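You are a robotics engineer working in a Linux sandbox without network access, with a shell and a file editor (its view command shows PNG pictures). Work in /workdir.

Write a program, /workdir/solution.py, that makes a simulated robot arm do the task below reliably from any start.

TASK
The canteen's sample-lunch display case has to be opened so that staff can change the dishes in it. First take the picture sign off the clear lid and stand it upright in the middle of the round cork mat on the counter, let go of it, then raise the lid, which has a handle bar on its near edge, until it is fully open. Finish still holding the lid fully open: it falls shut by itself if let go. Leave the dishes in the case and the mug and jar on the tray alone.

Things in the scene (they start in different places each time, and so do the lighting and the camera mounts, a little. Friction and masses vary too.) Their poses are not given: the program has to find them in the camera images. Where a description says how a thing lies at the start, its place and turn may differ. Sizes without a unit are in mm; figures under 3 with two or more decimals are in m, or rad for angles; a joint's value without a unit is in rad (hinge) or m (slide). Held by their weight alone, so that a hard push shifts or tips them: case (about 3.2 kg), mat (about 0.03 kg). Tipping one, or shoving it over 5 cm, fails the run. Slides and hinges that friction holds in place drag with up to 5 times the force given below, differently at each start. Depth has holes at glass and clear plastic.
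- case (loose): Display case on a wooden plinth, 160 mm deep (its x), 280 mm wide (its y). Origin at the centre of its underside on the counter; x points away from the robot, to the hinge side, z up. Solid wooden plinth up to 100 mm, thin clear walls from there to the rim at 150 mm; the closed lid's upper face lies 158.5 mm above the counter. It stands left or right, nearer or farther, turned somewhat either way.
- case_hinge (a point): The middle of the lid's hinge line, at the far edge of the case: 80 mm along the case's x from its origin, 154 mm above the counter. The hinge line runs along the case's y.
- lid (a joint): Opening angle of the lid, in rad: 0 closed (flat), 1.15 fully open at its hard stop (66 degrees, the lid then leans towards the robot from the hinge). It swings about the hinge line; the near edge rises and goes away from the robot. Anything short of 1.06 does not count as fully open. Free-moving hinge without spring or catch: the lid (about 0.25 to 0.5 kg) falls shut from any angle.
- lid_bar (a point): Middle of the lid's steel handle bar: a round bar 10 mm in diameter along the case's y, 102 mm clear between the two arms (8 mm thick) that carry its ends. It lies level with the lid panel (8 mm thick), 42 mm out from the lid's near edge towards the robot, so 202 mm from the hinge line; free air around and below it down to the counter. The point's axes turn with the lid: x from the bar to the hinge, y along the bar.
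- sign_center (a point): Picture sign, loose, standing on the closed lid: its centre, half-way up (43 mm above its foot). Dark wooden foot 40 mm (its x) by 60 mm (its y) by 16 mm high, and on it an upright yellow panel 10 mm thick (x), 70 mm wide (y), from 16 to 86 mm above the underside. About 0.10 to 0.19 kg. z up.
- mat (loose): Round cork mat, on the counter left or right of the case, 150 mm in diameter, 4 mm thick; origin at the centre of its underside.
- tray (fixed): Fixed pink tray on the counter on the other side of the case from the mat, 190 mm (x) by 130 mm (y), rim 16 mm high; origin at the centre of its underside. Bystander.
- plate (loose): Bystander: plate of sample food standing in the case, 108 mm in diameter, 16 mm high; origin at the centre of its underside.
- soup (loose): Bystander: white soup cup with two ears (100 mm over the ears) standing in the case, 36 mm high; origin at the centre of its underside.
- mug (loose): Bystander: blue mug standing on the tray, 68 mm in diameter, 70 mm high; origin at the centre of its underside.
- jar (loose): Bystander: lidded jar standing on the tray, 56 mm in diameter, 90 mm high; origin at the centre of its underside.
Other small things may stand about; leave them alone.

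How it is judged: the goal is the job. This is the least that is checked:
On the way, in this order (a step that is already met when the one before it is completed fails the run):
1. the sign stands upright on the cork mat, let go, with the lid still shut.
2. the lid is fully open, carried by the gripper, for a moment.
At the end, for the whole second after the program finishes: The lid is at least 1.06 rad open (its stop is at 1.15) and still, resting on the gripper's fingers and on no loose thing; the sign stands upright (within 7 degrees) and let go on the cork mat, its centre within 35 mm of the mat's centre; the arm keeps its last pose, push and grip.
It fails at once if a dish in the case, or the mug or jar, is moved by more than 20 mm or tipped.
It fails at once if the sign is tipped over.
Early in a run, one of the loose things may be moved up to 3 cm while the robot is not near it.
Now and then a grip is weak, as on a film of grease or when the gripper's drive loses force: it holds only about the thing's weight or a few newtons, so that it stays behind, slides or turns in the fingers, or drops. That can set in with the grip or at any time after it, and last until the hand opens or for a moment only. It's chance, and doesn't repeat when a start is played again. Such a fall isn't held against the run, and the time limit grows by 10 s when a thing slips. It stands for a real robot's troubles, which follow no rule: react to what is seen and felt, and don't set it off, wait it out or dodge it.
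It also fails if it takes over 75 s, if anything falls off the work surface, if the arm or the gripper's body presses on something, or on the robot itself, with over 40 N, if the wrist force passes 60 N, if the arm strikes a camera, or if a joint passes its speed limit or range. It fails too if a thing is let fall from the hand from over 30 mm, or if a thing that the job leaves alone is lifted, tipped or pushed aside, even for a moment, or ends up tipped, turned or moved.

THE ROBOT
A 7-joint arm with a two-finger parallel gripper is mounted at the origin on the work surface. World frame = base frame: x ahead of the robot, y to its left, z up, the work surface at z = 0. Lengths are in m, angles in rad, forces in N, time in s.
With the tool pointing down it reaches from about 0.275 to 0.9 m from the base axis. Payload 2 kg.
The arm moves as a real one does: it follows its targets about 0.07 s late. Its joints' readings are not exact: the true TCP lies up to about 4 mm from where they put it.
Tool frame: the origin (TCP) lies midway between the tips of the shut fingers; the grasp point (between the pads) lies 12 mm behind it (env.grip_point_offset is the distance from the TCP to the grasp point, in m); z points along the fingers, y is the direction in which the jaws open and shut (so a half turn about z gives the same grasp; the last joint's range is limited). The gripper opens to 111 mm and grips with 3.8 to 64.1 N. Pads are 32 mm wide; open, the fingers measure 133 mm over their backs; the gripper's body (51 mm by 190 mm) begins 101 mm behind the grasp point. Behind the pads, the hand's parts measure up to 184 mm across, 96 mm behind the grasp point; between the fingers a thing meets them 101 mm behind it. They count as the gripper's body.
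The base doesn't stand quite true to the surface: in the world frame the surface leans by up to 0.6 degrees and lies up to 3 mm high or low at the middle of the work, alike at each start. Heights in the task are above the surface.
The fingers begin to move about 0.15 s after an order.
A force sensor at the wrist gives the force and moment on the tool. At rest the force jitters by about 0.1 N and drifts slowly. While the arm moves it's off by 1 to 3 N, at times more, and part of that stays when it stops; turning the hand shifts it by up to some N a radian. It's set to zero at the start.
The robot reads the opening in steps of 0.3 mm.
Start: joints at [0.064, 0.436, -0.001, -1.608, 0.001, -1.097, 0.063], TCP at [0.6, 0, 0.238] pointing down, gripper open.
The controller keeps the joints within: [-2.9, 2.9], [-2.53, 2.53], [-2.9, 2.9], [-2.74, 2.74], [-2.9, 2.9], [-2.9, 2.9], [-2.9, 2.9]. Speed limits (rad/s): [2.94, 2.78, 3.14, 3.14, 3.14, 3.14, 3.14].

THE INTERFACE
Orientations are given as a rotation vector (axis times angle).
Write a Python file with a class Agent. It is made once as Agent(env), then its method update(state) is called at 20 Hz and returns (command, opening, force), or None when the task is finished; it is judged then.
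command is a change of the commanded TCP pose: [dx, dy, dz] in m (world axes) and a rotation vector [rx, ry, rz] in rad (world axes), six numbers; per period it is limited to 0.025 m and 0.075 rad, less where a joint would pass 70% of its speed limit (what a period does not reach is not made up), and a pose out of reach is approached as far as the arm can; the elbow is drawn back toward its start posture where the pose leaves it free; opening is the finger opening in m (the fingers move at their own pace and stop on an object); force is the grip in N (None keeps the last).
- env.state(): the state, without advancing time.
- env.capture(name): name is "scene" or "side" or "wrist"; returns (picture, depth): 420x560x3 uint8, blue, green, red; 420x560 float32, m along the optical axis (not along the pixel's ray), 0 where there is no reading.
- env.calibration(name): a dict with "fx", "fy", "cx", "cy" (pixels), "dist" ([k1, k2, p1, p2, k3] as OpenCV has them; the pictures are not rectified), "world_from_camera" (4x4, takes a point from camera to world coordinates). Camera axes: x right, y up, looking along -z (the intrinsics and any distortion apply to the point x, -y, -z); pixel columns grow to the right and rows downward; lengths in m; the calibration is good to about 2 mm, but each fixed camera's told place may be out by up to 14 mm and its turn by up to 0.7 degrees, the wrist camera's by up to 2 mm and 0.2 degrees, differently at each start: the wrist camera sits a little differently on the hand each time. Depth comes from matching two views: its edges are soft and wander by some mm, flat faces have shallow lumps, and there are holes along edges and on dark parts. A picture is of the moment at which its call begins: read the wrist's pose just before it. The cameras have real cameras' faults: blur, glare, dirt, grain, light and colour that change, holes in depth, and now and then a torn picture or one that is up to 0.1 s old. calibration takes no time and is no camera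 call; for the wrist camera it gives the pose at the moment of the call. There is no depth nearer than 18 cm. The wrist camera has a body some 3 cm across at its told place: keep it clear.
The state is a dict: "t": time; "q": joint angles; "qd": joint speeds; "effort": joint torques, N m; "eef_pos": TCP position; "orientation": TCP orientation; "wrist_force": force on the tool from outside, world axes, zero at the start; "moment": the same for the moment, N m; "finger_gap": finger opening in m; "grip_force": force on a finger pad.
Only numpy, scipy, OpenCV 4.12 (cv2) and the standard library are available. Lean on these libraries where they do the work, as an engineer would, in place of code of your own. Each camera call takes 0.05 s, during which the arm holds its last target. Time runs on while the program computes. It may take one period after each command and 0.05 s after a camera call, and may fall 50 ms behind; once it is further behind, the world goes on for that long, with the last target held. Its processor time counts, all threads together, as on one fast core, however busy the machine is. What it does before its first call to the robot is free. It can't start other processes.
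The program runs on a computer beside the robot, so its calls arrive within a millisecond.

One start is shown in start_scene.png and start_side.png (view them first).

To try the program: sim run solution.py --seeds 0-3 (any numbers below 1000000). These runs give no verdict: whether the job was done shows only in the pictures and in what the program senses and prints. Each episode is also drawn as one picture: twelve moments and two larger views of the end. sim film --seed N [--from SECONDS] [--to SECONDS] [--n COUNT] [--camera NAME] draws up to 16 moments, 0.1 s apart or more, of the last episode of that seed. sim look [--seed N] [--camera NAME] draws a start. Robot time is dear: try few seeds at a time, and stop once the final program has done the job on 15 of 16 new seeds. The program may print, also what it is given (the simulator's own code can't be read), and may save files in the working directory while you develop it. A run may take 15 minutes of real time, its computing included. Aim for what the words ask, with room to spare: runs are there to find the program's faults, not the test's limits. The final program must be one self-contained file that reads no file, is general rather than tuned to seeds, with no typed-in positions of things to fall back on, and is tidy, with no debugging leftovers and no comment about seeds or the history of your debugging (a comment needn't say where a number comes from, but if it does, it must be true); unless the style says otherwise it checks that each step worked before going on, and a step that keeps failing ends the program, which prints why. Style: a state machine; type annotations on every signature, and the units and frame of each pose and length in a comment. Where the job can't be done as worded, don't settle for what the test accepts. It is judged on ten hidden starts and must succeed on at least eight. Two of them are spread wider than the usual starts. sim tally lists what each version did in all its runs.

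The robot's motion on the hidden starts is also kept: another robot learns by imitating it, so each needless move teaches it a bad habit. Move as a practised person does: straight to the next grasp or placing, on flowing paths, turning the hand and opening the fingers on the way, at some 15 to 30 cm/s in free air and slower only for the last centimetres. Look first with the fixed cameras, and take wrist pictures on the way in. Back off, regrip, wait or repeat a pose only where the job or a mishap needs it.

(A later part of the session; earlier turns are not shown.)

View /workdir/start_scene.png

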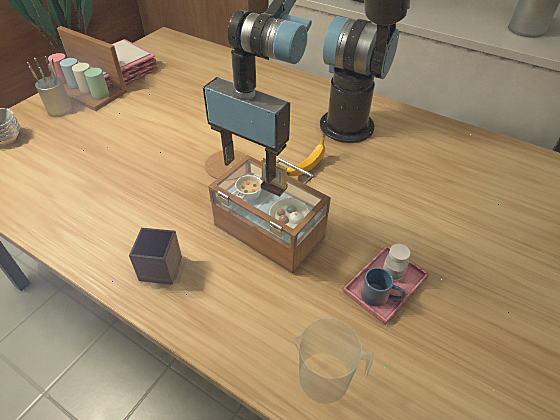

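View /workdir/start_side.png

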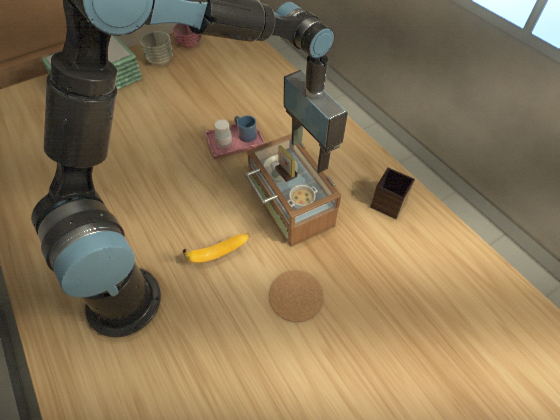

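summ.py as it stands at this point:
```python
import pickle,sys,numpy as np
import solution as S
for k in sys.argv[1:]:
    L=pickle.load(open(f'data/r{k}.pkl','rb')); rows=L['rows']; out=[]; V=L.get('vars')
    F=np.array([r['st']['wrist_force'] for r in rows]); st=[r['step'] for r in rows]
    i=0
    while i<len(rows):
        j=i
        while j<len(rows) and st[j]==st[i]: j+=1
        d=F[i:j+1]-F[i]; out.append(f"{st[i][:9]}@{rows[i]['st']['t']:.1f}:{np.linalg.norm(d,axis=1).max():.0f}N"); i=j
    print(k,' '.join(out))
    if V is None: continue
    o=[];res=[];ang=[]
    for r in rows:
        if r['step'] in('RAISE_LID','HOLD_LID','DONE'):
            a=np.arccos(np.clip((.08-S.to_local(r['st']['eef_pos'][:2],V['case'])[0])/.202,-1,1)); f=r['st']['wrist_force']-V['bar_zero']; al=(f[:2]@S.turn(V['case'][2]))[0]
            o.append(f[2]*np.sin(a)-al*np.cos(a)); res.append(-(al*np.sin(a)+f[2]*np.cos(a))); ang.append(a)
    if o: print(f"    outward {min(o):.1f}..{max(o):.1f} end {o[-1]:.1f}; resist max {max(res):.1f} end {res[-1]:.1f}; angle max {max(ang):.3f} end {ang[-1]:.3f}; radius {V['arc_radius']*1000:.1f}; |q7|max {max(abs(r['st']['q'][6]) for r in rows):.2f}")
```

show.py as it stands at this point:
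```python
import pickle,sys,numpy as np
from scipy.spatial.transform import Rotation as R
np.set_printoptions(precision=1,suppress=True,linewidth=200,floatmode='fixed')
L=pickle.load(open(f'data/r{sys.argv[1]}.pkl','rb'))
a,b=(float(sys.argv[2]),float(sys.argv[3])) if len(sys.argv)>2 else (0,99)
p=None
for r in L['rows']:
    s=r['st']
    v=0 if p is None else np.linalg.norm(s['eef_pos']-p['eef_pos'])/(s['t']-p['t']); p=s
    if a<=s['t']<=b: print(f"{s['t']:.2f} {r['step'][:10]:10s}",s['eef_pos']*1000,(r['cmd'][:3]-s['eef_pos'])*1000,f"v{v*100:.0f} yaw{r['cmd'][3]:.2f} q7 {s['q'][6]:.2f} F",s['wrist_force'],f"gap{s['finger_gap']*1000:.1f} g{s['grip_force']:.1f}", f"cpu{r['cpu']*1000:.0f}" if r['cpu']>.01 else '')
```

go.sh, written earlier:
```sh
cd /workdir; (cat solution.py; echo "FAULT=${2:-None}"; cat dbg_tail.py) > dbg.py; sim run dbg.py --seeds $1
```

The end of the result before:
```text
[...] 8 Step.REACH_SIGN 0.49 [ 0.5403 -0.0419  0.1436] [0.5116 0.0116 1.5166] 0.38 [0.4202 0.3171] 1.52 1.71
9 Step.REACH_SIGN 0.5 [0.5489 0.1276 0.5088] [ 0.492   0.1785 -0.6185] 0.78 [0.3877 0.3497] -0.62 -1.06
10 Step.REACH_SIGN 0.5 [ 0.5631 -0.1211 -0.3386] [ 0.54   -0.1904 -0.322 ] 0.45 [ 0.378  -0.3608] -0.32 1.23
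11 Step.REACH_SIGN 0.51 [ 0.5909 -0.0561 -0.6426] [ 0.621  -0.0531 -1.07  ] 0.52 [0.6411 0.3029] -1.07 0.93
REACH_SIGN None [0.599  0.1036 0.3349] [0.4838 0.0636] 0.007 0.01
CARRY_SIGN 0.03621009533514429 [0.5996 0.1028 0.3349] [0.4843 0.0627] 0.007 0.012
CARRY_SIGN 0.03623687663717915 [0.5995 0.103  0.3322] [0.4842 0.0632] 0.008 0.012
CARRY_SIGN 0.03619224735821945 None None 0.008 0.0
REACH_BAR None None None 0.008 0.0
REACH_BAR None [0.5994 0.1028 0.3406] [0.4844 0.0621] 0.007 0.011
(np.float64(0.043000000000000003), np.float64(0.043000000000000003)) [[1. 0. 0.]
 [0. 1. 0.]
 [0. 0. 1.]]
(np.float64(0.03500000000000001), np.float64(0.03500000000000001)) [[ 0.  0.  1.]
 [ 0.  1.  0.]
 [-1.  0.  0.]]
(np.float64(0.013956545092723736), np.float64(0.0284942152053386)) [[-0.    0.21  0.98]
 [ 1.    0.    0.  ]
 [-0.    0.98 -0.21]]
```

```bash
cd /workdir; bash go.sh 8 "('CARRY_SIGN',0.0,0.25)"; bash go.sh 9 "('CARRY_SIGN',1.3,0.3)"; bash go.sh 10 "('RAISE_LID',0.4,0.3)"; python3 summ.py 9 10 11
```

```text
seed 8: ran (16.06 s, 0.31 s of it while the program computed)
  peaks (forces smoothed over 0.04 s; joint_speed as a share of its limit): {'wrist_N': 17.51, 'joint_speed': 0.42}
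  printed:
    data/r9.pkl
    pad 499 -0.0007946126538558237
    mat score 0.92 0.29
    sign Sign(pose=array([ 0.4923,  0.1798, -0.5988]), base=0.1585, rest=Rest(spin=0.0, tip=0.0, width=0.01, grip=15.0, grasps=((0.036, 0.0), (0.062, 0.0))), misfit=0.10661701183638524) [ 0.4925  0.1794 -0.6424]
    mat score 0.9 0.24
    FAULT at 2.7917
    hang 0.06432079595783419
    At 3.1 s the sign slid in the fingers; trying again.
    sign Sign(pose=array([ 0.4913,  0.1843, -0.6081]), base=0.1585, rest=Rest(spin=0.0, tip=0.0, width=0.01, grip=15.0, grasps=((0.036, 0.0), (0.062, 0.0))), misfit=0.09762930666961231) [ 0.491   0.1837 -0.6049]
    mat score 0.9 0.23
    hang 0.03434787242785704
    hang 0.03433405300920263
    mat score 0.59 0.17
    placed Sign(pose=array([ 0.397 ,  0.3518, -1.0888]), base=0.004, rest=Rest(spin=0.0, tip=0.0, width=0.01, grip=15.0, grasps=((0.036, 0.0), (0.062, 0.0))), misfit=0.10025585543643341) [0.3964 0.352 ]
    case [0.5471 0.1275 0.5111] [0.549  0.1281 0.5057]
    Done: the sign stands on the mat and the lid is held open at 1.14 rad.
seed 8 drawn, picture: /workdir/pics/film_22_8.png
1 run
seed 9: ran (8.07 s, 0.47 s of it while the program computed)
  peaks (forces smoothed over 0.04 s; joint_speed as a share of its limit): {'wrist_N': 2.85, 'joint_speed': 0.41}
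  printed:
    data/r10.pkl
    pad 423 0.0008246120425468781
    mat score 0.82 0.28
    sign Sign(pose=array([0.5091, 0.0103, 1.5441]), base=0.1585, rest=Rest(spin=0.0, tip=0.0, width=0.01, grip=15.0, grasps=((0.036, 0.0), (0.062, 0.0))), misfit=0.1392684119207142) [0.5114 0.0109 1.5199]
    mat score 0.71 0.18
    hang 0.036081000807722176
    FAULT at 4.8083
    At 5.4 s the sign slipped out of the fingers; trying again.
    0 855 [None, None, None, (array([0.429 , 0.1474, 4.3567]), 0.0, 1.5707963267948966, 0.77), None, None]
    Giving up: the sign lies where the hand can't get at it.
seed 9 drawn, picture: /workdir/pics/film_23_9.png
1 run
seed 10: ran (14.01 s, 0.31 s of it while the program computed)
  peaks (forces smoothed over 0.04 s; joint_speed as a share of its limit): {'wrist_N': 12.5, 'joint_speed': 0.53}
  printed:
    data/r11.pkl
    pad 421 -0.0015280614007460933
    mat score 0.58 0.23
    sign Sign(pose=array([ 0.5403, -0.191 , -0.3322]), base=0.1585, rest=Rest(spin=0.0, tip=0.0, width=0.01, grip=15.0, grasps=((0.036, 0.0), (0.062, 0.0))), misfit=0.12156492605368252) [ 0.5389 -0.1897 -0.3379]
    mat score 0.6 0.19
    hang 0.034978055200234934
    hang 0.034995030534860604
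    mat score 0.52 0.19
    placed Sign(pose=array([ 0.3905, -0.385 ,  1.2426]), base=0.004, rest=Rest(spin=0.0, tip=0.0, width=0.01, grip=15.0, grasps=((0.036, 0.0), (0.062, 0.0))), misfit=0.09653940945881892) [ 0.3915 -0.386 ]
    case [ 0.563  -0.1251 -0.3398] [ 0.5631 -0.1212 -0.338 ]
    FAULT at 9.8083
    Done: the sign stands on the mat and the lid is held open at 1.16 rad.
seed 10 drawn, picture: /workdir/pics/film_24_10.png
1 run
9 REACH_SIG@0.1:3N GRIP_SIGN@2.5:1N CARRY_SIG@2.8:2N HALT@3.1:21N SET_DOWN@3.5:6N RELEASE_S@4.0:12N REACH_SIG@4.3:2N GRIP_SIGN@5.5:1N CARRY_SIG@5.8:3N SET_DOWN@7.9:3N RELEASE_S@8.4:10N REACH_BAR@8.6:3N GRIP_BAR@11.3:3N RAISE_LID@11.6:8N HOLD_LID@14.1:12N DONE@14.7:0N
    outward -5.8..10.4 end 0.6; resist max 4.5 end 0.3; angle max 1.148 end 1.139; radius 200.2; |q7|max 1.82
10 REACH_SIG@0.1:2N GRIP_SIGN@3.2:1N CARRY_SIG@3.5:3N HALT@5.4:3N FIND_SIGN@5.7:1N DONE@6.5:0N
    outward 0.1..0.1 end 0.1; resist max 0.9 end 0.9; angle max 0.886 end 0.886; radius 202.0; |q7|max 1.43
11 REACH_SIG@0.1:2N GRIP_SIGN@2.5:1N CARRY_SIG@2.8:3N SET_DOWN@5.7:6N RELEASE_S@6.1:6N REACH_BAR@6.3:3N GRIP_BAR@9.1:4N RAISE_LID@9.4:13N HOLD_LID@12.2:9N DONE@12.7:0N
    outward -5.2..13.3 end -2.2; resist max 4.1 end 0.4; angle max 1.166 end 1.163; radius 212.5; |q7|max 1.93
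```

View /workdir/pics/film_23_9.png

View /workdir/pics/film_24_10.png

```bash
cd /workdir; python3 show.py 9 2.7 4.4;  python3 show.py 11 9.4 13
```

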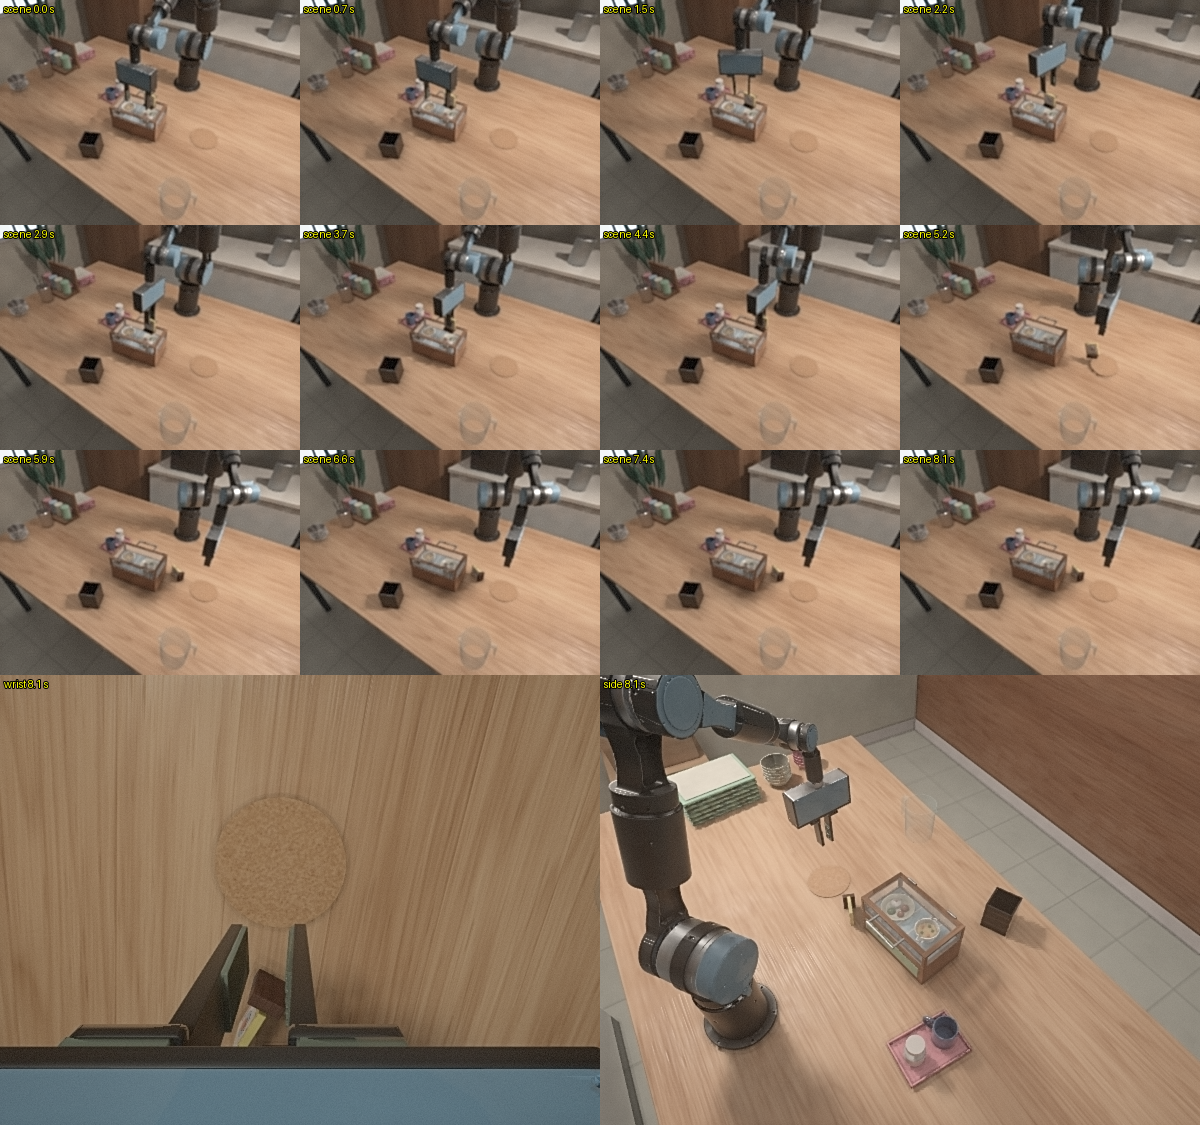

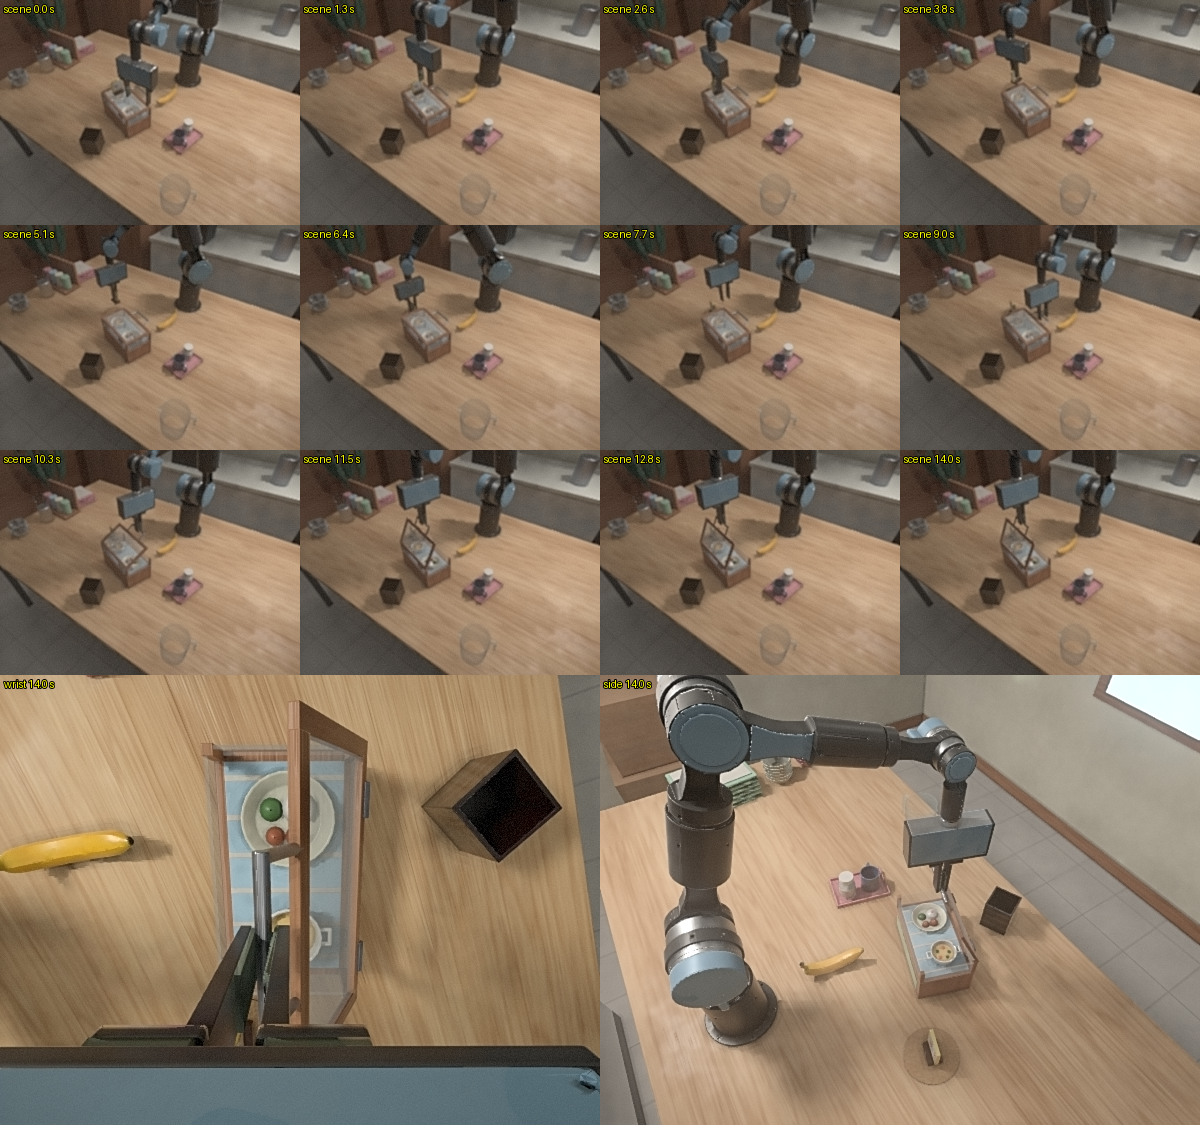

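```text
2.74 GRIP_SIGN  [492.4 179.0 194.2] [-0.1  0.8  0.3] v1 yaw-0.60 q7 1.00 F [-1.1  0.8 -0.0] gap16.0 g0.0 
2.79 CARRY_SIGN [492.3 179.2 194.4] [-0.1  0.6  1.4] v1 yaw-0.60 q7 1.00 F [-1.0  0.7 -1.2] gap9.8 g15.0 
2.84 CARRY_SIGN [492.3 179.4 194.5] [-0.0  0.4  4.8] v0 yaw-0.60 q7 1.00 F [-0.7  0.8 -1.4] gap9.8 g15.0 
2.89 CARRY_SIGN [492.2 179.5 194.9] [0.1 0.3 9.7] v1 yaw-0.60 q7 1.00 F [-0.4  1.1 -2.2] gap9.8 g15.0 
2.94 CARRY_SIGN [491.4 179.4 196.9] [ 0.8  0.4 14.3] v4 yaw-0.60 q7 1.00 F [-0.4  0.7 -2.9] gap9.8 g15.0 
2.99 CARRY_SIGN [491.0 179.4 201.1] [ 1.3  0.4 16.7] v9 yaw-0.60 q7 1.00 F [-1.1  0.8 -1.3] gap11.7 g0.0 
3.04 CARRY_SIGN [491.2 179.7 207.4] [ 0.8  0.7 16.4] v13 yaw-0.60 q7 1.00 F [-1.6  0.7 -0.5] gap12.2 g0.0 
3.09 CARRY_SIGN [491.9 180.0 215.0] [-1.1  2.8 13.3] v15 yaw-0.61 q7 1.00 F [-0.7 -0.4 -0.1] gap12.5 g0.1 
3.14 HALT       [492.4 180.5 222.4] [-1.7  2.4  5.8] v15 yaw-0.61 q7 1.00 F [-0.9  0.9  0.3] gap12.5 g0.1 cpu22
3.24 HALT       [492.3 183.6 231.5] [-1.6 -0.8 -3.3] v10 yaw-0.61 q7 1.01 F [ 0.2  2.4 -0.2] gap9.8 g15.0 
3.29 HALT       [492.0 184.4 231.8] [-1.3 -1.5 -3.5] v2 yaw-0.61 q7 1.01 F [-0.4  1.7 -1.3] gap9.8 g15.0 
3.34 HALT       [491.6 184.3 231.1] [-0.9 -1.5 -2.8] v2 yaw-0.61 q7 1.01 F [-0.2  1.3 -1.4] gap9.8 g15.0 
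3.39 HALT       [491.2 184.0 230.2] [-0.4 -1.2 -1.9] v2 yaw-0.61 q7 1.01 F [-2.8 -0.6 12.7] gap9.8 g15.0 
3.44 HALT       [490.9 183.7 230.0] [-0.2 -0.8 -1.7] v1 yaw-0.61 q7 1.01 F [-4.5  2.0 20.6] gap9.8 g15.0 
3.49 SET_DOWN   [491.0 183.7 230.0] [ 0.0  0.0 -0.6] v0 yaw-0.60 q7 1.01 F [-4.3  1.3 16.1] gap9.8 g15.0 cpu43
3.59 SET_DOWN   [491.0 183.7 230.0] [-0.0  0.0 -1.1] v0 yaw-0.60 q7 1.01 F [-2.6  0.5 11.3] gap10.1 g6.0 
3.64 SET_DOWN   [491.0 183.7 229.8] [-0.0  0.0 -1.5] v0 yaw-0.60 q7 1.01 F [-2.5  0.1 11.6] gap10.1 g6.0 
3.69 SET_DOWN   [491.1 183.6 229.3] [-0.1  0.1 -1.7] v1 yaw-0.60 q7 1.01 F [-2.1 -0.1 11.4] gap10.1 g6.0 
3.74 SET_DOWN   [491.2 183.6 228.7] [-0.2  0.1 -1.7] v1 yaw-0.60 q7 1.01 F [-1.7 -0.3 11.5] gap10.1 g6.0 
3.79 SET_DOWN   [491.2 183.6 228.0] [-0.2  0.1 -1.6] v1 yaw-0.60 q7 1.01 F [-1.6 -0.3 11.5] gap10.1 g6.0 
3.84 SET_DOWN   [491.2 183.6 227.4] [-0.2  0.1 -1.5] v1 yaw-0.60 q7 1.01 F [-1.5 -0.5 11.3] gap10.1 g6.0 
3.89 SET_DOWN   [491.2 183.6 226.8] [-0.2  0.2 -1.5] v1 yaw-0.60 q7 1.01 F [-1.7 -0.4 11.4] gap10.1 g6.0 
3.94 SET_DOWN   [491.2 183.6 226.2] [-0.2  0.2 -1.5] v1 yaw-0.60 q7 1.01 F [-1.6 -0.3 11.3] gap10.1 g6.0 
3.99 SET_DOWN   [491.2 183.5 225.6] [-0.2  0.2 -1.5] v1 yaw-0.60 q7 1.01 F [-1.7 -0.3 11.5] gap10.1 g6.0 
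4.04 RELEASE_SI [491.3 183.5 225.0] [-0.3  0.2  0.0] v1 yaw-0.60 q7 1.01 F [-1.9 -0.2 11.4] gap10.1 g6.0 
4.09 RELEASE_SI [491.3 183.5 224.4] [-0.2  0.2  0.5] v1 yaw-0.60 q7 1.01 F [-1.7 -0.1 11.0] gap10.1 g6.0 cpu27
4.19 RELEASE_SI [491.3 183.5 224.3] [-0.2  0.2  0.6] v0 yaw-0.60 q7 1.01 F [-1.6 -0.2 10.9] gap10.1 g6.0 
4.24 RELEASE_SI [491.0 183.4 224.0] [0.0 0.3 0.9] v1 yaw-0.60 q7 1.01 F [-0.5  0.7  0.4] gap16.3 g0.0 
4.29 REACH_SIGN [490.6 183.3 223.7] [0.4 0.4 2.5] v1 yaw-0.60 q7 1.01 F [-0.5  1.0  0.0] gap26.7 g0.0 
4.34 REACH_SIGN [490.5 183.3 223.5] [0.5 0.5 6.3] v1 yaw-0.60 q7 1.01 F [-0.7  1.2 -0.3] gap31.6 g0.0 
4.39 REACH_SIGN [490.3 183.2 223.6] [ 0.7  0.6 11.9] v0 yaw-0.60 q7 1.01 F [-0.4  1.6 -0.6] gap33.2 g0.0 
9.41 RAISE_LID  [449.3 -84.7 134.8] [-1.4  0.4  1.0] v4 yaw1.23 q7 -1.33 F [-3.3 -0.5 -1.7] gap9.8 g9.0 
9.46 RAISE_LID  [449.2 -84.7 135.0] [-1.2  0.3  2.7] v1 yaw1.23 q7 -1.33 F [ 2.6 -1.5 -2.2] gap9.8 g9.0 
9.51 RAISE_LID  [449.2 -84.7 135.5] [-1.0  0.2  5.3] v1 yaw1.23 q7 -1.33 F [ 4.0 -2.5 -2.5] gap9.8 g9.0 
9.56 RAISE_LID  [449.2 -84.7 136.8] [-0.6  0.1  8.0] v3 yaw1.23 q7 -1.33 F [ 4.3 -2.3 -2.9] gap9.8 g9.0 
9.61 RAISE_LID  [449.2 -84.7 139.3] [-0.2 -0.1 10.5] v5 yaw1.23 q7 -1.33 F [ 4.8 -2.0 -3.0] gap9.8 g9.0 
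9.66 RAISE_LID  [449.3 -84.7 143.0] [ 0.5 -0.3 12.9] v7 yaw1.23 q7 -1.34 F [ 5.0 -1.7 -2.7] gap9.8 g9.0 
9.71 RAISE_LID  [449.5 -84.7 147.8] [ 1.2 -0.6 15.0] v10 yaw1.23 q7 -1.34 F [ 4.6 -1.9 -2.8] gap9.8 g9.0 
9.76 RAISE_LID  [449.9 -84.9 153.7] [ 2.2 -1.0 17.0] v12 yaw1.23 q7 -1.34 F [ 4.5 -1.6 -2.8] gap9.8 g9.0 
9.81 RAISE_LID  [450.6 -85.1 160.6] [ 3.3 -1.4 18.9] v14 yaw1.23 q7 -1.34 F [ 3.3 -1.5 -3.0] gap9.8 g9.0 
9.86 RAISE_LID  [451.7 -85.4 168.4] [ 4.4 -1.9 19.9] v16 yaw1.23 q7 -1.34 F [ 3.2 -1.0 -2.9] gap9.8 g9.0 
9.91 RAISE_LID  [453.3 -85.9 177.0] [ 5.5 -2.3 19.9] v18 yaw1.23 q7 -1.34 F [ 4.1 -1.0 -3.3] gap9.8 g9.0 
9.96 RAISE_LID  [455.4 -86.6 186.0] [ 6.3 -2.7 19.3] v19 yaw1.23 q7 -1.34 F [ 2.9 -1.8 -2.9] gap9.5 g9.0 
10.01 RAISE_LID  [456.8 -87.1 195.0] [ 8.0 -3.2 18.7] v18 yaw1.23 q7 -1.34 F [-2.5  0.1 -1.8] gap11.4 g0.7 
10.06 RAISE_LID  [458.4 -87.7 203.5] [ 9.9 -3.9 18.4] v17 yaw1.23 q7 -1.35 F [-2.2 -0.5 -1.7] gap12.2 g0.8 
10.11 RAISE_LID  [461.1 -88.6 211.9] [11.0 -4.3 18.1] v18 yaw1.23 q7 -1.35 F [-3.6 -0.5 -0.6] gap12.5 g1.5 
10.16 RAISE_LID  [464.0 -89.5 220.1] [12.2 -4.8 17.9] v17 yaw1.23 q7 -1.35 F [-4.0  0.6 -0.1] gap12.5 g2.0 
10.21 RAISE_LID  [467.1 -90.6 228.1] [13.5 -5.3 17.6] v17 yaw1.23 q7 -1.35 F [-5.0  1.9  0.5] gap12.5 g2.6 
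10.26 RAISE_LID  [470.6 -91.8 236.0] [14.6 -5.7 17.3] v17 yaw1.23 q7 -1.35 F [-6.1  2.0  2.1] gap12.5 g3.3 
10.31 RAISE_LID  [473.7 -93.1 243.6] [16.6 -6.3 17.0] v17 yaw1.23 q7 -1.35 F [-2.9  0.0  1.8] gap9.8 g9.0 
10.36 RAISE_LID  [478.2 -94.8 251.3] [17.3 -6.4 16.2] v18 yaw1.23 q7 -1.36 F [-5.0  2.6  0.5] gap9.8 g9.0 
10.41 RAISE_LID  [483.2 -96.7 259.2] [17.4 -6.3 14.6] v19 yaw1.23 q7 -1.36 F [-5.7  2.7  2.5] gap9.8 g9.0 
10.46 RAISE_LID  [488.5 -98.6 266.8] [17.2 -6.2 13.0] v19 yaw1.23 q7 -1.36 F [-6.5  1.7  3.7] gap9.8 g9.0 
10.51 RAISE_LID  [ 493.6 -100.3  273.7] [16.9 -6.2 11.5] v18 yaw1.23 q7 -1.36 F [-7.6  1.6  4.9] gap9.8 g9.0 
10.56 RAISE_LID  [ 498.7 -102.1  280.0] [16.7 -6.1 10.4] v16 yaw1.23 q7 -1.36 F [-8.0  2.1  5.9] gap9.8 g9.0 
10.61 RAISE_LID  [ 503.8 -103.9  285.6] [16.3 -6.0  9.4] v16 yaw1.23 q7 -1.37 F [-7.7  2.7  6.1] gap9.8 g9.0 
10.66 RAISE_LID  [ 508.7 -105.6  290.8] [15.8 -5.8  8.4] v15 yaw1.23 q7 -1.37 F [-7.8  2.6  7.1] gap9.8 g9.0 
10.71 RAISE_LID  [ 513.5 -107.3  295.6] [15.3 -5.7  7.5] v14 yaw1.23 q7 -1.37 F [-8.0  2.6  7.7] gap9.8 g9.0 
10.76 RAISE_LID  [ 518.1 -108.9  300.0] [14.7 -5.5  6.7] v13 yaw1.23 q7 -1.37 F [-8.7  2.7  9.2] gap9.8 g9.0 
10.81 RAISE_LID  [ 522.5 -110.4  304.1] [14.1 -5.3  5.9] v12 yaw1.23 q7 -1.37 F [-7.7  3.1  9.5] gap9.8 g9.0 
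10.86 RAISE_LID  [ 526.9 -111.9  307.9] [13.3 -5.1  5.0] v12 yaw1.23 q7 -1.37 F [-7.8  3.1  8.0] gap9.8 g9.0 
10.91 RAISE_LID  [ 531.0 -113.3  311.3] [12.3 -4.8  4.2] v11 yaw1.23 q7 -1.37 F [-6.9  3.4  8.1] gap9.8 g9.0 
10.96 RAISE_LID  [ 535.0 -114.6  314.4] [11.4 -4.5  3.3] v10 yaw1.23 q7 -1.37 F [-5.5  3.0  7.5] gap9.8 g9.0 
11.01 RAISE_LID  [ 538.7 -115.9  317.1] [10.4 -4.2  2.5] v10 yaw1.23 q7 -1.38 F [-4.8  2.6  5.0] gap9.8 g9.0 
11.06 RAISE_LID  [ 542.3 -117.1  319.4] [ 9.1 -3.8  1.8] v9 yaw1.23 q7 -1.38 F [-3.6  1.6  4.6] gap9.8 g9.0 
11.11 RAISE_LID  [ 545.3 -118.2  321.3] [ 8.1 -3.5  1.2] v7 yaw1.23 q7 -1.38 F [-3.7  1.6  5.3] gap9.8 g9.0 
11.16 RAISE_LID  [ 548.0 -119.1  322.9] [ 7.0 -3.1  0.7] v7 yaw1.23 q7 -1.38 F [-3.7  2.2  5.5] gap9.8 g9.0 
11.21 RAISE_LID  [ 550.3 -119.9  324.2] [ 5.8 -2.7  0.4] v6 yaw1.23 q7 -1.38 F [-4.2  2.4  6.1] gap9.8 g9.0 
11.26 RAISE_LID  [ 552.2 -120.6  325.2] [ 4.7 -2.3  0.1] v5 yaw1.23 q7 -1.38 F [-3.2  1.8  5.4] gap9.8 g9.0 
11.31 RAISE_LID  [ 553.7 -121.1  326.1] [ 3.7 -2.0 -0.3] v4 yaw1.23 q7 -1.38 F [-3.0  1.3  3.9] gap9.8 g9.0 
11.36 RAISE_LID  [ 554.9 -121.5  326.7] [ 2.9 -1.7 -0.5] v3 yaw1.23 q7 -1.38 F [-2.4  1.6  4.2] gap9.8 g9.0 
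11.41 RAISE_LID  [ 555.8 -121.8  327.1] [ 2.5 -1.6 -0.4] v2 yaw1.23 q7 -1.38 F [-2.3  2.1  4.3] gap9.8 g9.0 
11.46 RAISE_LID  [ 556.4 -122.0  327.4] [ 2.4 -1.5 -0.3] v1 yaw1.23 q7 -1.38 F [-2.4  2.3  4.3] gap9.8 g9.0 
11.51 RAISE_LID  [ 557.0 -122.2  327.7] [ 2.2 -1.5 -0.1] v1 yaw1.23 q7 -1.38 F [-2.8  2.5  5.2] gap9.8 g9.0 
11.56 RAISE_LID  [ 557.6 -122.5  328.0] [ 2.0 -1.4  0.1] v1 yaw1.23 q7 -1.38 F [-2.5  2.5  4.7] gap9.8 g9.0 
11.61 RAISE_LID  [ 558.3 -122.7  328.4] [ 1.8 -1.3  0.2] v2 yaw1.23 q7 -1.38 F [-2.2  2.7  4.9] gap9.8 g9.0 
11.66 RAISE_LID  [ 558.9 -122.9  328.7] [ 1.6 -1.2  0.4] v2 yaw1.23 q7 -1.38 F [-2.3  3.2  4.7] gap9.8 g9.0 
11.71 RAISE_LID  [ 559.6 -123.2  329.0] [ 1.4 -1.2  0.5] v2 yaw1.23 q7 -1.38 F [-2.1  3.2  4.5] gap9.8 g9.0 
11.76 RAISE_LID  [ 560.3 -123.4  329.3] [ 1.2 -1.1  0.7] v1 yaw1.23 q7 -1.38 F [-1.9  3.5  4.1] gap9.8 g9.0 
11.81 RAISE_LID  [ 560.9 -123.6  329.6] [ 1.1 -1.1  0.8] v1 yaw1.23 q7 -1.38 F [-1.5  3.6  3.3] gap9.8 g9.0 
11.86 RAISE_LID  [ 561.5 -123.8  329.9] [ 1.0 -1.0  0.9] v1 yaw1.23 q7 -1.38 F [-1.3  3.6  3.2] gap9.8 g9.0 
11.91 RAISE_LID  [ 562.0 -124.0  330.2] [ 0.9 -1.0  0.9] v1 yaw1.23 q7 -1.38 F [-0.9  3.8  2.2] gap9.8 g9.0 
11.96 RAISE_LID  [ 562.6 -124.2  330.5] [ 0.9 -1.0  0.9] v1 yaw1.23 q7 -1.38 F [-0.6  4.0  1.7] gap9.8 g9.0 
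12.01 RAISE_LID  [ 563.1 -124.4  330.8] [ 0.9 -1.0  0.9] v1 yaw1.23 q7 -1.38 F [0.2 4.3 0.8] gap9.8 g9.0 
12.06 RAISE_LID  [ 563.6 -124.6  331.1] [ 0.9 -1.0  0.8] v1 yaw1.23 q7 -1.38 F [-0.9  4.8 -0.0] gap9.8 g9.0 
12.11 RAISE_LID  [ 563.6 -124.6  331.1] [ 1.5 -1.2  1.1] v0 yaw1.23 q7 -1.38 F [-1.0  5.8 -1.1] gap9.8 g9.0 
12.16 HOLD_LID   [ 563.6 -124.6  331.1] [-0.6 -0.4  0.2] v0 yaw1.23 q7 -1.38 F [-2.0  6.0 -0.9] gap9.8 g9.0 
12.21 HOLD_LID   [ 563.6 -124.6  331.1] [-0.9 -0.3  0.3] v0 yaw1.23 q7 -1.38 F [-2.8  6.6  2.8] gap9.8 g9.0 
12.26 HOLD_LID   [ 563.5 -124.6  331.0] [-1.3 -0.2  0.6] v0 yaw1.23 q7 -1.38 F [-1.7  6.5  8.2] gap9.8 g9.0 
12.31 HOLD_LID   [ 563.4 -124.5  331.0] [-1.5 -0.1  0.7] v0 yaw1.23 q7 -1.38 F [-0.8  4.2  3.8] gap9.8 g9.0 
12.36 HOLD_LID   [ 563.4 -124.5  331.0] [-1.5 -0.1  0.7] v0 yaw1.23 q7 -1.38 F [0.8 3.1 0.6] gap9.8 g9.0 
12.41 HOLD_LID   [ 563.3 -124.5  331.0] [-1.4 -0.2  0.7] v0 yaw1.23 q7 -1.38 F [ 1.6  3.8 -0.7] gap9.8 g9.0 
12.46 HOLD_LID   [ 563.1 -124.5  330.9] [-1.2 -0.2  0.8] v0 yaw1.23 q7 -1.38 F [ 2.2  4.4 -1.8] gap9.8 g9.0 
12.51 HOLD_LID   [ 563.1 -124.4  330.9] [-1.2 -0.2  0.8] v0 yaw1.23 q7 -1.38 F [ 2.1  3.9 -1.8] gap9.8 g9.0 
12.56 HOLD_LID   [ 563.1 -124.4  330.9] [-1.1 -0.2  0.7] v0 yaw1.23 q7 -1.38 F [ 2.4  3.9 -2.4] gap9.8 g9.0 
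12.61 HOLD_LID   [ 563.1 -124.4  330.9] [-1.1 -0.2  0.6] v0 yaw1.23 q7 -1.38 F [ 2.4  4.2 -2.6] gap9.8 g9.0 
12.66 HOLD_LID   [ 563.1 -124.4  330.9] [-1.1 -0.3  0.6] v0 yaw1.23 q7 -1.38 F [ 2.3  4.1 -2.8] gap9.8 g9.0 
12.71 DONE       [ 563.1 -124.4  330.9] [-1.1 -0.2  0.6] v0 yaw1.23 q7 -1.38 F [ 2.3  4.2 -2.5] gap9.8 g9.0
```

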